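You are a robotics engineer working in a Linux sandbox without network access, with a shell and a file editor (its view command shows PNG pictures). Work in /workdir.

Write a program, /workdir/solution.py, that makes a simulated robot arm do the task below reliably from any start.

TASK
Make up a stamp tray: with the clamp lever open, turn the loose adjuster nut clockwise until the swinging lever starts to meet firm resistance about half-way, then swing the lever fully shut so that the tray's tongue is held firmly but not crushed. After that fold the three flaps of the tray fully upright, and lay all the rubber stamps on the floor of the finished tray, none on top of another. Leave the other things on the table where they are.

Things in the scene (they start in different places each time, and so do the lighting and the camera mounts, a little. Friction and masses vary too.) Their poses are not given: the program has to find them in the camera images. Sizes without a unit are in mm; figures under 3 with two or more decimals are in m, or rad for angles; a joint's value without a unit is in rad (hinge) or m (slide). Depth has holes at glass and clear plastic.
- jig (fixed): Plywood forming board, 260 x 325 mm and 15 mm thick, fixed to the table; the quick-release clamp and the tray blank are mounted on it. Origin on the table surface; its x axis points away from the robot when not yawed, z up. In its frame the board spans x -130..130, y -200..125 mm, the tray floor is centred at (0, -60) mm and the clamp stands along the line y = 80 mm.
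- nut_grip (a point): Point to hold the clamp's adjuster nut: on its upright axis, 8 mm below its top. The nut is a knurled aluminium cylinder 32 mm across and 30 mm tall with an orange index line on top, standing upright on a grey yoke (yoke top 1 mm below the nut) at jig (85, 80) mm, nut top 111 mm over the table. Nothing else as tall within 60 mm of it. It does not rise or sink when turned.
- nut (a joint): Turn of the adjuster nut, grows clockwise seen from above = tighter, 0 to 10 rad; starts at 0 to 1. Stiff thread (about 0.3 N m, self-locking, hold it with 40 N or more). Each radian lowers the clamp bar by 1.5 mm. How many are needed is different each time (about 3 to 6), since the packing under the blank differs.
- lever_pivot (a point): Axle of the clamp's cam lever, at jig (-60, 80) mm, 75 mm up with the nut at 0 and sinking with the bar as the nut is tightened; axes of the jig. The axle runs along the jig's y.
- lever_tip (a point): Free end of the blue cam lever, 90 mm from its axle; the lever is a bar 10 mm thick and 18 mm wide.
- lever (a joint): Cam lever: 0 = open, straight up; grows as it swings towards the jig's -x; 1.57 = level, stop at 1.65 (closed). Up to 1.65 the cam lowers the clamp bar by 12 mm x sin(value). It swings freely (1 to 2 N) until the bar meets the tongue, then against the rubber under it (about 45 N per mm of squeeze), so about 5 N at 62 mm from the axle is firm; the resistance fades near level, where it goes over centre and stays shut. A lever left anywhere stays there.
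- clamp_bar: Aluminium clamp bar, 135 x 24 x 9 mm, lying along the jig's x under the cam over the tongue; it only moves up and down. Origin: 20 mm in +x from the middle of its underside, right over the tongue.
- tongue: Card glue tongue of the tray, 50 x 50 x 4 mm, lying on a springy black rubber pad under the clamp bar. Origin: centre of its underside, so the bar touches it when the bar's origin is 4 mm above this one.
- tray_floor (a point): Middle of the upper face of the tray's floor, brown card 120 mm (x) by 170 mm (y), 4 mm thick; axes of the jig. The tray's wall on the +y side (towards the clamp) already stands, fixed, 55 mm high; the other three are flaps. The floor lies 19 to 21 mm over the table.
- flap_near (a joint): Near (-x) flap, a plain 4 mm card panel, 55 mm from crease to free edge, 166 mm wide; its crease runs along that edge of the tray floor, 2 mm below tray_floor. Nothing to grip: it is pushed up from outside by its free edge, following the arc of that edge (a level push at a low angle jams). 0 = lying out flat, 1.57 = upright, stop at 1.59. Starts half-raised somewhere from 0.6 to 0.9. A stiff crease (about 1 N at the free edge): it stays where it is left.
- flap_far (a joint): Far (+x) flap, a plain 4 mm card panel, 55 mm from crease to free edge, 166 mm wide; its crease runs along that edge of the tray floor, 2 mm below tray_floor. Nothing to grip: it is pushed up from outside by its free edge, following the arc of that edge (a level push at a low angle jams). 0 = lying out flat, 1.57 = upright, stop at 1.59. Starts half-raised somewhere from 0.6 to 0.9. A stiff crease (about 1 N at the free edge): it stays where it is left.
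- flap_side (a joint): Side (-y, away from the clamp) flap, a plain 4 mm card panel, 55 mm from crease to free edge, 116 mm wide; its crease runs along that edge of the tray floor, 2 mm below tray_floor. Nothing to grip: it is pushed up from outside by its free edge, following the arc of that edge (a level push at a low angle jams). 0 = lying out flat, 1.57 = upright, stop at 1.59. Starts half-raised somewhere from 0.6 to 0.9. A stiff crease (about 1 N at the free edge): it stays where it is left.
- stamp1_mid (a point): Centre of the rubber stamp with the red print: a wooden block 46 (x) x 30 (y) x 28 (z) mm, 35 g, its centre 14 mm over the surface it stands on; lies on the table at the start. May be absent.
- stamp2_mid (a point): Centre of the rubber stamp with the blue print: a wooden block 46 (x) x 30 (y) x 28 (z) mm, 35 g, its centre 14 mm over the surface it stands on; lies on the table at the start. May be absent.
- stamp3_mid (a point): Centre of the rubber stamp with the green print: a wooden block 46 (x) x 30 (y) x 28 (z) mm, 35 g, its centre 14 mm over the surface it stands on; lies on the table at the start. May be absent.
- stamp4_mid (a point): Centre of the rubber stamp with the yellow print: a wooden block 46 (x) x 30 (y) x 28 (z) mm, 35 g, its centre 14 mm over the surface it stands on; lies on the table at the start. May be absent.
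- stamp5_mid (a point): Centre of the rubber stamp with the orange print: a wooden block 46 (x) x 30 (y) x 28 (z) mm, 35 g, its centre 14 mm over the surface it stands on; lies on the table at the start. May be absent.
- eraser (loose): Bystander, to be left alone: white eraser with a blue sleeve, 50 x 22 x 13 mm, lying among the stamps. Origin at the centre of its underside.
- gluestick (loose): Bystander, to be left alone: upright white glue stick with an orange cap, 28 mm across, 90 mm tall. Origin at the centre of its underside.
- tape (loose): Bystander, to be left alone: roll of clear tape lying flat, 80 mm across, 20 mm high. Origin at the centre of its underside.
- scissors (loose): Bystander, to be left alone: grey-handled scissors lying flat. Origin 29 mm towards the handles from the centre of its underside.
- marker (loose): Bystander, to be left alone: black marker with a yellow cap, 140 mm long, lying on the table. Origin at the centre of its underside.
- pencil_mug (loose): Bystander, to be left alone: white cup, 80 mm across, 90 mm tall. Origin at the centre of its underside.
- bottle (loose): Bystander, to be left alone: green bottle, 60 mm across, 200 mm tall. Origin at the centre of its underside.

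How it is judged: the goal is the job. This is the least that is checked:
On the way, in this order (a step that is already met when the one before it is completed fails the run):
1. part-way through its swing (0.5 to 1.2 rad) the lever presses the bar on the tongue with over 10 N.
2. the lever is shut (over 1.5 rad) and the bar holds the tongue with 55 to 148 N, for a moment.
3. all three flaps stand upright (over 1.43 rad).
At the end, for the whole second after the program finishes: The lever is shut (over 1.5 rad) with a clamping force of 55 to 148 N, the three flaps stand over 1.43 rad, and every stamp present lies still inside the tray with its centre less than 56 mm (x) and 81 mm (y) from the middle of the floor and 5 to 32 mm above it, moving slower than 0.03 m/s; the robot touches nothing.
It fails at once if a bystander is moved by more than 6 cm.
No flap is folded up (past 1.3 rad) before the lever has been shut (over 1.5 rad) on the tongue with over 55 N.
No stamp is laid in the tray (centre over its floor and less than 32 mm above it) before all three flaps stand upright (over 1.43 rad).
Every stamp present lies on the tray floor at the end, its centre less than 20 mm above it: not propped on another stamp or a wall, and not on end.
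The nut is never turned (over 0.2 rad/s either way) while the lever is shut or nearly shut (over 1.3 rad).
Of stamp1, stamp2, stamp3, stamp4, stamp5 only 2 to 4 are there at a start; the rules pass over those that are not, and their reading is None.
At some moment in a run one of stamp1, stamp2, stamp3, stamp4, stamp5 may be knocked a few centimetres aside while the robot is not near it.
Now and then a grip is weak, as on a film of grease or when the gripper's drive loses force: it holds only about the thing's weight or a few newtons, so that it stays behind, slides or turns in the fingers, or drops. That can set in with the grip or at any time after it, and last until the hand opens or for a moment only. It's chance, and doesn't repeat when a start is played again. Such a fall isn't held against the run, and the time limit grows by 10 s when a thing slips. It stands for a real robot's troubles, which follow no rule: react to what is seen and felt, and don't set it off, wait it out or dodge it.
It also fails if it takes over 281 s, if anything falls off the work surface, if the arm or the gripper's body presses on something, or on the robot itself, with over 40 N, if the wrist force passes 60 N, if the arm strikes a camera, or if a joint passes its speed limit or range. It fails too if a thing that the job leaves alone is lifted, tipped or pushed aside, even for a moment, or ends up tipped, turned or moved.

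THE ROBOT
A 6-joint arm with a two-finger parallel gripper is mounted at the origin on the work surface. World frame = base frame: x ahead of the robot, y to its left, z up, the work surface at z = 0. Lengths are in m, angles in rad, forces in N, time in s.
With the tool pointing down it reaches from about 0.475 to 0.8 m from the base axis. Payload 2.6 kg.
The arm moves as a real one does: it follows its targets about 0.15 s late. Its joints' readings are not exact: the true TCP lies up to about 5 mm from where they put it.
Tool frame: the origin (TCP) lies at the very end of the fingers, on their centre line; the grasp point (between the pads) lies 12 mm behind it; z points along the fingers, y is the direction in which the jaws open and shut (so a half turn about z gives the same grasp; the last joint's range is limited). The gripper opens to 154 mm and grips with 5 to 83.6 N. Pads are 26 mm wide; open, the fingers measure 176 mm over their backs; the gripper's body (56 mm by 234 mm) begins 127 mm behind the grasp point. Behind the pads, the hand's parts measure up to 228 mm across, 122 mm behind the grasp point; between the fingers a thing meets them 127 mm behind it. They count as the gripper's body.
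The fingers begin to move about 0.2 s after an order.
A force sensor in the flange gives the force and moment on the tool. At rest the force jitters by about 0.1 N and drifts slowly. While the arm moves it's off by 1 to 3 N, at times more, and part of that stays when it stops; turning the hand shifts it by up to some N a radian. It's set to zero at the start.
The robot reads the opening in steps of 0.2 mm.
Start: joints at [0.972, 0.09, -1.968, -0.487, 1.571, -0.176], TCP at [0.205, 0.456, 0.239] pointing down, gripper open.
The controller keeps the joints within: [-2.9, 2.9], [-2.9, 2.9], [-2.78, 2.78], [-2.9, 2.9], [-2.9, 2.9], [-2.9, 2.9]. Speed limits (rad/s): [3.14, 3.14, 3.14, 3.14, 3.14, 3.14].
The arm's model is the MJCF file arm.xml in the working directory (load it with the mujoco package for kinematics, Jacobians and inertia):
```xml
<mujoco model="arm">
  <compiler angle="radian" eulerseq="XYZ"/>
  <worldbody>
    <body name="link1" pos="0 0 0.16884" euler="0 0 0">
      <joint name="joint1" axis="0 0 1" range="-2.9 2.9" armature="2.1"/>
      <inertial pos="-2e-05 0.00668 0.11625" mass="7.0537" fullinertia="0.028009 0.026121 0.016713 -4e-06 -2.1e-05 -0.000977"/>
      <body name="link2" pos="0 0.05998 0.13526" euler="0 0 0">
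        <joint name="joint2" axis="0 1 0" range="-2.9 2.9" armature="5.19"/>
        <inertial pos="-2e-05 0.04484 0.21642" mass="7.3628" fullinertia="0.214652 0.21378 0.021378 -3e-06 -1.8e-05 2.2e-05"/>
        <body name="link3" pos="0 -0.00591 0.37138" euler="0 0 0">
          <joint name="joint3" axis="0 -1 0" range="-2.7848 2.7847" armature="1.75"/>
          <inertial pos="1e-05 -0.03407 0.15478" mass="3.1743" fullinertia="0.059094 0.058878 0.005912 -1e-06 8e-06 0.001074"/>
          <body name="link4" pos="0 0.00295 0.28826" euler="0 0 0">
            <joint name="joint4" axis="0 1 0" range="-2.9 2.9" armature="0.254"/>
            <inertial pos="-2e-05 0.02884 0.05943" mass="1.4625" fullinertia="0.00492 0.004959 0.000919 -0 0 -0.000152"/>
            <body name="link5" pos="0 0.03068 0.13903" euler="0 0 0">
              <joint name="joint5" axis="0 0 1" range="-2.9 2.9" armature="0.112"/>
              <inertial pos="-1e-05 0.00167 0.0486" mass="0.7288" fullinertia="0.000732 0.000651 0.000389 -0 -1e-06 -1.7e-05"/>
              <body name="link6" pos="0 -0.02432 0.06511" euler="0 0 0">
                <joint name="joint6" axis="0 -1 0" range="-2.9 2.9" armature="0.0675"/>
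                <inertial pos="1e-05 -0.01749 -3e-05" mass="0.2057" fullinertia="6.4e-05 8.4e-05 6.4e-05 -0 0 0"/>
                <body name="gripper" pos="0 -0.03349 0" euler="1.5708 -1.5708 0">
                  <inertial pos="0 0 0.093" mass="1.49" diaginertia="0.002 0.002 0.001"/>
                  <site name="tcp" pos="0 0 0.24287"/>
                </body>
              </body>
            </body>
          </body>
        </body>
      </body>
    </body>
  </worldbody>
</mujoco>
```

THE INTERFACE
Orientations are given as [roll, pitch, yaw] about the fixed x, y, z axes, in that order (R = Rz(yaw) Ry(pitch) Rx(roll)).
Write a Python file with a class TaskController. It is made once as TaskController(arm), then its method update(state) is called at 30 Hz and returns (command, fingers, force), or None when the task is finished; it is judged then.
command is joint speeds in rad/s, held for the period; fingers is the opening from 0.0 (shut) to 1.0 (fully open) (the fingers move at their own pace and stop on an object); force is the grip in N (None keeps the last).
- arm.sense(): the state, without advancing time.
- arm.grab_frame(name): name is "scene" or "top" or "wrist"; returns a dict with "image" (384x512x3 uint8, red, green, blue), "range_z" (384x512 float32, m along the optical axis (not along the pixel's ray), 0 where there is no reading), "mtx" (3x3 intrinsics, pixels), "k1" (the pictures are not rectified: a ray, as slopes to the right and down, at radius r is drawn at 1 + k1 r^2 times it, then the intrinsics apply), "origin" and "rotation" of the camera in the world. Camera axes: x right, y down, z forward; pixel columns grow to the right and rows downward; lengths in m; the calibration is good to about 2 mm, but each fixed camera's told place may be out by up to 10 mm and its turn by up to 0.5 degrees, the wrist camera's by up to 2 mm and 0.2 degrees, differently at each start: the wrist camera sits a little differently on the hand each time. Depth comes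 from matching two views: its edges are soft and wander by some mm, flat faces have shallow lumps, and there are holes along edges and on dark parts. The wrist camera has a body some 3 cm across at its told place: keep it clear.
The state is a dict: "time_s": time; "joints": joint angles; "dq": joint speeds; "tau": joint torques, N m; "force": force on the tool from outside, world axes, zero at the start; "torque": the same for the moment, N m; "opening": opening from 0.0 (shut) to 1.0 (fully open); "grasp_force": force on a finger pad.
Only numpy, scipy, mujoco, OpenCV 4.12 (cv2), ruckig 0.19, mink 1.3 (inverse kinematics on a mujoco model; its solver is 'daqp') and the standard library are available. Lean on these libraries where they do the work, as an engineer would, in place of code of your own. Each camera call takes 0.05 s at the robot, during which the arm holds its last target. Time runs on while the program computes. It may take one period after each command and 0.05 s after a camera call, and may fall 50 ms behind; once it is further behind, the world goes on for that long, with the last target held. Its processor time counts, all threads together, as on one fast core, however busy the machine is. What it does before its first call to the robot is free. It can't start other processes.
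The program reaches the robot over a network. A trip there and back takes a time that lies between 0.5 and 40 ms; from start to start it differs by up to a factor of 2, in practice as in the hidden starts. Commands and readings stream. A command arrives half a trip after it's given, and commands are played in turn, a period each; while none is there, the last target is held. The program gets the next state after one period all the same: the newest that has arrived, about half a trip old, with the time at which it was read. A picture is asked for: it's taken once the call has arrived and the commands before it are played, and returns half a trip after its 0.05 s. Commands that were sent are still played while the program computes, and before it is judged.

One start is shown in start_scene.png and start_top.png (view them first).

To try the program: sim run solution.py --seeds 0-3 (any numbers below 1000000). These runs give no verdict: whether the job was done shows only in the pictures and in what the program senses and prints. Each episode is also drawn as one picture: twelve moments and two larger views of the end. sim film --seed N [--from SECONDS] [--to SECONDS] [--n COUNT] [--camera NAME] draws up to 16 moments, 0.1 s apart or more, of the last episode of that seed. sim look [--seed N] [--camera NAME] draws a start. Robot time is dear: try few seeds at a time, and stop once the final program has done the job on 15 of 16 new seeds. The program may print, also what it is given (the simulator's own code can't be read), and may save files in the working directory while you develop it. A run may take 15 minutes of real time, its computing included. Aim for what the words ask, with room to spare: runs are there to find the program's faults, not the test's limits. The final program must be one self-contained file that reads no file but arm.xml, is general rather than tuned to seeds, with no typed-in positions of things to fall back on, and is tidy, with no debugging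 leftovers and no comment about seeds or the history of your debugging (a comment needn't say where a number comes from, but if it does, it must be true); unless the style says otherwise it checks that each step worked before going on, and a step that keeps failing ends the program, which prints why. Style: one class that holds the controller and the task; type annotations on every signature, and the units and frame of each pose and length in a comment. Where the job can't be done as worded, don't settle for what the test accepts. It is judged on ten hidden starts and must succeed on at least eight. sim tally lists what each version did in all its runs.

View /workdir/start_scene.png

View /workdir/start_top.png

```bash
cd /workdir; ls -la; cat arm.xml | head -5; sim --help; nproc; python -V; python -c "import matplotlib; print(matplotlib.__version__)"
```

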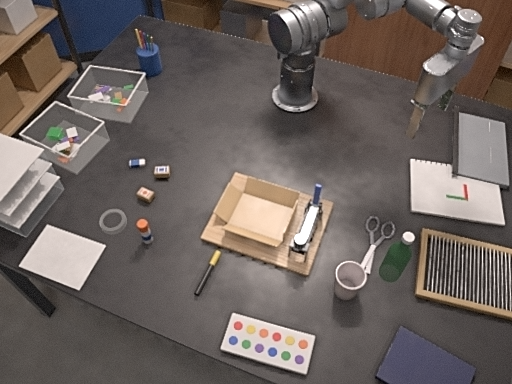

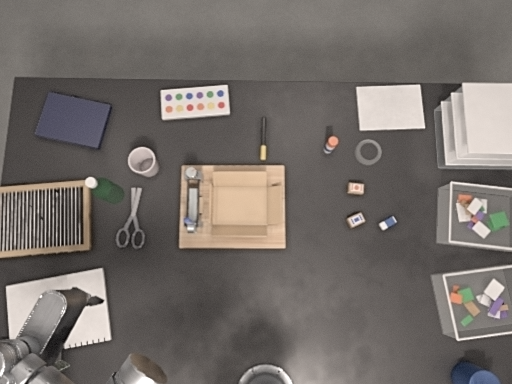

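```text
total 576
drwxr-xr-x  3 agent agent   4096 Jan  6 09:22 .
drwxr-xr-x 23 root  root    4096 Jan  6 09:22 ..
-rw-r--r--  1 agent agent   2093 Jan  1  1970 arm.xml
drwxr-xr-x  2 agent agent   4096 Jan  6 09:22 pics
-rw-r--r--  1 agent agent 310447 Jan  1  1970 start_scene.png
-rw-r--r--  1 agent agent 259580 Jan  1  1970 start_top.png
<mujoco model="arm">
  <compiler angle="radian" eulerseq="XYZ"/>
  <worldbody>
    <body name="link1" pos="0 0 0.16884" euler="0 0 0">
      <joint name="joint1" axis="0 0 1" range="-2.9 2.9" armature="2.1"/>
usage: sim [-h] {run,look,film,tally} ...

positional arguments:
  {run,look,film,tally}

options:
  -h, --help            show this help message and exit
4
Python 3.13.15
Traceback (most recent call last):
  File "<string>", line 1, in <module>
    import matplotlib; print(matplotlib.__version__)
    ^^^^^^^^^^^^^^^^^
ModuleNotFoundError: No module named 'matplotlib'
```

```bash
cd /workdir; for c in run look film tally; do sim $c --help; done; ls pics; sim tally
```

```bash
cd /workdir; for s in 1 2 3 4 5 6; do sim look --seed $s --camera top; done; ls pics
```

```text
usage: sim run [-h] [--seeds SEEDS] [--film] program

positional arguments:
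  program

options:
  -h, --help     show this help message and exit
  --seeds SEEDS
  --film
usage: sim look [-h] [--seed SEED] [--camera CAMERA]

options:
  -h, --help       show this help message and exit
  --seed SEED
  --camera CAMERA
usage: sim film [-h] [--seed SEED] [--from START] [--to STOP] [--n N]
                [--camera CAMERA]

options:
  -h, --help       show this help message and exit
  --seed SEED
  --from START
  --to STOP
  --n N
  --camera CAMERA
usage: sim tally [-h] [program]

positional arguments:
  program

options:
  -h, --help  show this help message and exit
no runs yet
```

```text
picture: /workdir/pics/look_1.png
picture: /workdir/pics/look_2.png
picture: /workdir/pics/look_3.png
picture: /workdir/pics/look_4.png
picture: /workdir/pics/look_5.png
picture: /workdir/pics/look_6.png
look_1.png
look_2.png
look_3.png
look_4.png
look_5.png
look_6.png
```

```bash
cd /workdir; python -c "
import cv2,numpy as np
im=[cv2.imread(f'pics/look_{i}.png') for i in range(1,7)]
print(im[0].shape)
cv2.imwrite('pics/m.png',np.vstack([np.hstack(im[:3]),np.hstack(im[3:])]))"
```

View /workdir/pics/m.png

```text
(384, 512, 3)
```

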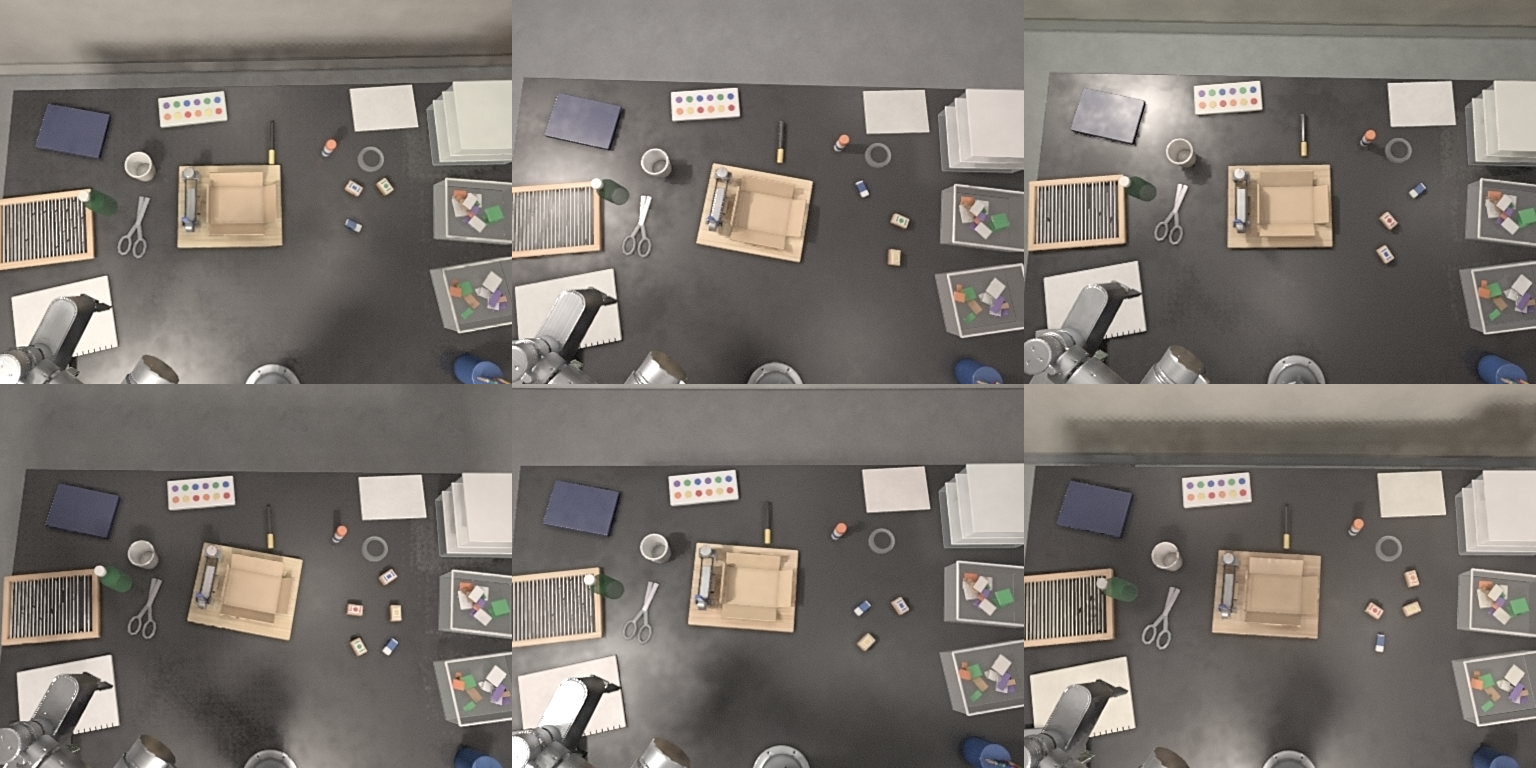

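```bash
cd /workdir; cat > k.py <<'E'
import mujoco,numpy as np,mink,time,ruckig
np.set_printoptions(precision=3,suppress=True)
m=mujoco.MjModel.from_xml_path('arm.xml');d=mujoco.MjData(m)
for q in ([0.972, 0.09, -1.968, -0.487, 1.571, -0.176],[0.972, 0.09, -1.968, -0.487, 1.571, 0.824]):
    d.qpos[:]=q;mujoco.mj_forward(m,d);print(d.site_xpos[0]);print(d.site_xmat[0].reshape(3,3));print(d.xpos)
c=mink.Configuration(m);c.update(np.array(q))
t=mink.FrameTask('tcp','site',1.,1.)
from scipy.spatial.transform import Rotation as Ro
for p in ([.5,0,.3],[.4,.1,.3],[.4,.14,.07],[.35,0,.05],[.3,0,.3],[.7,.15,.1],[.7,.15,.3],[.6,0,.4],[.45,-.35,.01],[.65,-.4,.2]):
    R=Ro.from_euler('xyz',[np.pi,0,0]).as_matrix()
    t.set_target(mink.SE3.from_rotation_and_translation(mink.SO3.from_matrix(R),np.array(p)))
    t0=time.time()
    for i in range(30):
        c.integrate_inplace(mink.solve_ik(c,[t],1.,'daqp',damping=1e-3),1.)
    print(p,c.q,np.linalg.norm(t.compute_error(c)).round(5),(time.time()-t0)/30)
E
python k.py
```

```text
[0.205 0.456 0.238]
[[ 0.41   0.912 -0.   ]
 [ 0.912 -0.41  -0.   ]
 [-0.    -0.    -1.   ]]
[[ 0.     0.     0.   ]
 [ 0.     0.     0.169]
 [-0.05   0.034  0.304]
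 [-0.026  0.058  0.674]
 [ 0.115  0.27   0.539]
 [ 0.168  0.402  0.539]
 [ 0.205  0.456  0.515]
 [ 0.205  0.456  0.481]]
[0.205 0.456 0.238]
[[ 0.989  0.147 -0.   ]
 [ 0.147 -0.989 -0.   ]
 [-0.     0.    -1.   ]]
[[ 0.     0.     0.   ]
 [ 0.     0.     0.169]
 [-0.05   0.034  0.304]
 [-0.026  0.058  0.674]
 [ 0.115  0.27   0.539]
 [ 0.168  0.402  0.539]
 [ 0.205  0.456  0.515]
 [ 0.205  0.456  0.481]]
[0.5, 0, 0.3] [-0.176  0.026 -1.807 -0.262  1.571 -0.176] 0.0 0.00018287499745686848
[0.4, 0.1, 0.3] [ 0.031 -0.222 -2.023 -0.23   1.571  0.031] 0.0 0.00014910697937011718
[0.4, 0.14, 0.07] [ 0.128  0.377 -2.506 -1.312  1.571  0.128] 0.0 0.0001432021458943685
[0.35, 0, 0.05] [-0.253  0.455 -2.785 -1.669  1.571 -0.253] 0.00026 0.00014874935150146484
[0.3, 0, 0.3] [-0.297 -0.585 -2.201 -0.045  1.571 -0.297] 0.0 0.00014978249867757162
[0.7, 0.15, 0.1] [ 0.088  0.804 -1.36  -0.593  1.571  0.088] 0.0 0.00014797846476236978
[0.7, 0.15, 0.3] [ 0.088  0.628 -0.957 -0.014  1.571  0.088] 0.0 0.00015073617299397787
[0.6, 0, 0.4] [-0.147  0.284 -1.148  0.139  1.571 -0.147] 0.0 0.0001490195592244466
[0.45, -0.35, 0.01] [-0.815  0.742 -2.015 -1.186  1.571 -0.815] 0.0 0.00015009244283040364
[0.65, -0.4, 0.2] [-0.667  0.82  -0.95  -0.199  1.571 -0.667] 0.0 0.00015119711558024088
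```

```bash
cd /workdir; mkdir -p data; cat > base.py <<'E'
import numpy as np, mujoco, mink, cv2, pickle, os
from ruckig import Ruckig, InputParameter, Trajectory
from scipy.spatial.transform import Rotation
DT=1/30
np.set_printoptions(precision=4,suppress=True,linewidth=150)
class Base:
    def __init__(self, arm):
        self.arm=arm
        self.model=mujoco.MjModel.from_xml_path('arm.xml')
        self.data=mujoco.MjData(self.model)
        self.cfg=mink.Configuration(self.model)
        self.task=mink.FrameTask('tcp','site',1.,1.)
        self.s=arm.sense()
        self.q=np.array(self.s['joints'],float)
        p,R=self.fk(self.q)
        self.pose=np.r_[p,np.arctan2(R[1,0],R[0,0]),0.]
        self.fing=1.;self.force=40.
        self.log=[];self.frames=[];self.tag=''
        self.gen=self.run()
    def fk(self,q):
        self.data.qpos[:]=q;mujoco.mj_kinematics(self.model,self.data)
        return self.data.site_xpos[0].copy(),self.data.site_xmat[0].reshape(3,3).copy()
    def update(self,s):
        self.s=s
        self.log.append(dict(s,cmd=self.pose.copy(),qc=self.q.copy(),tcp=self.fk(s['joints'])[0],tag=self.tag))
        try: v=next(self.gen)
        except StopIteration:
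            pickle.dump((self.log,self.frames),open('data/%s_%d.pkl'%(self.name,int(abs(self.frames[0]['origin'][0])*1e6)),'wb'));return None
        return v,self.fing,self.force
    def step(self,pose):
        R=Rotation.from_euler('xyz',[np.pi,pose[4],pose[3]]).as_matrix()
        self.task.set_target(mink.SE3.from_rotation_and_translation(mink.SO3.from_matrix(R),np.array(pose[:3])))
        self.cfg.update(self.q)
        for i in range(3): self.cfg.integrate_inplace(mink.solve_ik(self.cfg,[self.task],1.,'daqp',damping=1e-5),1.)
        v=np.clip((self.cfg.q-self.q)/DT,-2.5,2.5)
        self.q=self.q+v*DT;self.pose=np.array(pose,float)
        return v
    def wait(self,t):
        for i in range(round(t/DT)): yield np.zeros(6)
    def prof(self,v,a):
        i=InputParameter(1);i.current_position=[0.];i.target_position=[1.];i.max_velocity=[v];i.max_acceleration=[a];i.max_jerk=[a*6]
        t=Trajectory(1);Ruckig(1).calculate(i,t)
        return [t.at_time(min(t.duration,(k+1)*DT))[0][0] for k in range(int(np.ceil(t.duration/DT)))]
    def move(self,goal,v=.3,w=1.5,stop=None):
        a=self.pose.copy();d=np.array(goal,float)-a
        T=max(np.linalg.norm(d[:3])/v,np.abs(d[3:]).max()/w,1e-3)
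        for s in self.prof(1/T,3/T):
            yield self.step(a+s*d)
            if stop and stop(): return True
        return False
    def grab(self,n):
        f=dict(self.arm.grab_frame(n));f.update(name=n,q=np.array(self.s['joints']),pose=self.pose.copy(),t=self.s['time_s'],tag=self.tag);self.frames.append(f);return f
E
cat > e1_body.py <<'E'
class TaskController(Base):
    name='e1'
    def run(self):
        for n in ('top','scene','wrist','top'): self.grab(n)
        yield from self.move([.25,.4,.33,1.1,0])
        for p in ([.52,.05,.3,0,0],[.52,.05,.3,1.57,0],[.52,.05,.3,-1.57,0],[.52,.1,.2,0,0],[.5,-.33,.22,0,0]):
            yield from self.move(p); yield from self.wait(.6)
            self.grab('wrist');self.grab('wrist');self.grab('scene')
        self.fing=0
        yield from self.wait(2)
        self.grab('wrist');self.grab('scene')
        yield from self.move([.62,.12,.22,0,0]); yield from self.wait(1)
        self.grab('wrist');self.grab('scene')
        for v in (.01,.03):
            yield from self.move([.59,.12,.19,0,0],v); yield from self.wait(1)
            yield from self.move([.62,.12,.22,0,0],v); yield from self.wait(1)
E
cat base.py e1_body.py > e1.py; sim run e1.py --seeds 2; ls data pics
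```

```text
seed 2: ran (38.68 s, 0.06 s of it while the program computed)
  peaks (forces smoothed over 0.04 s; joint_speed as a share of its limit): {'wrist_N': 3.53, 'joint_speed': 0.48}
seed 2 drawn, picture: /workdir/pics/film_1_2.png
1 run
data:
e1_370306.pkl

pics:
film_1_2.png
look_1.png
look_2.png
look_3.png
look_4.png
look_5.png
look_6.png
m.png
```

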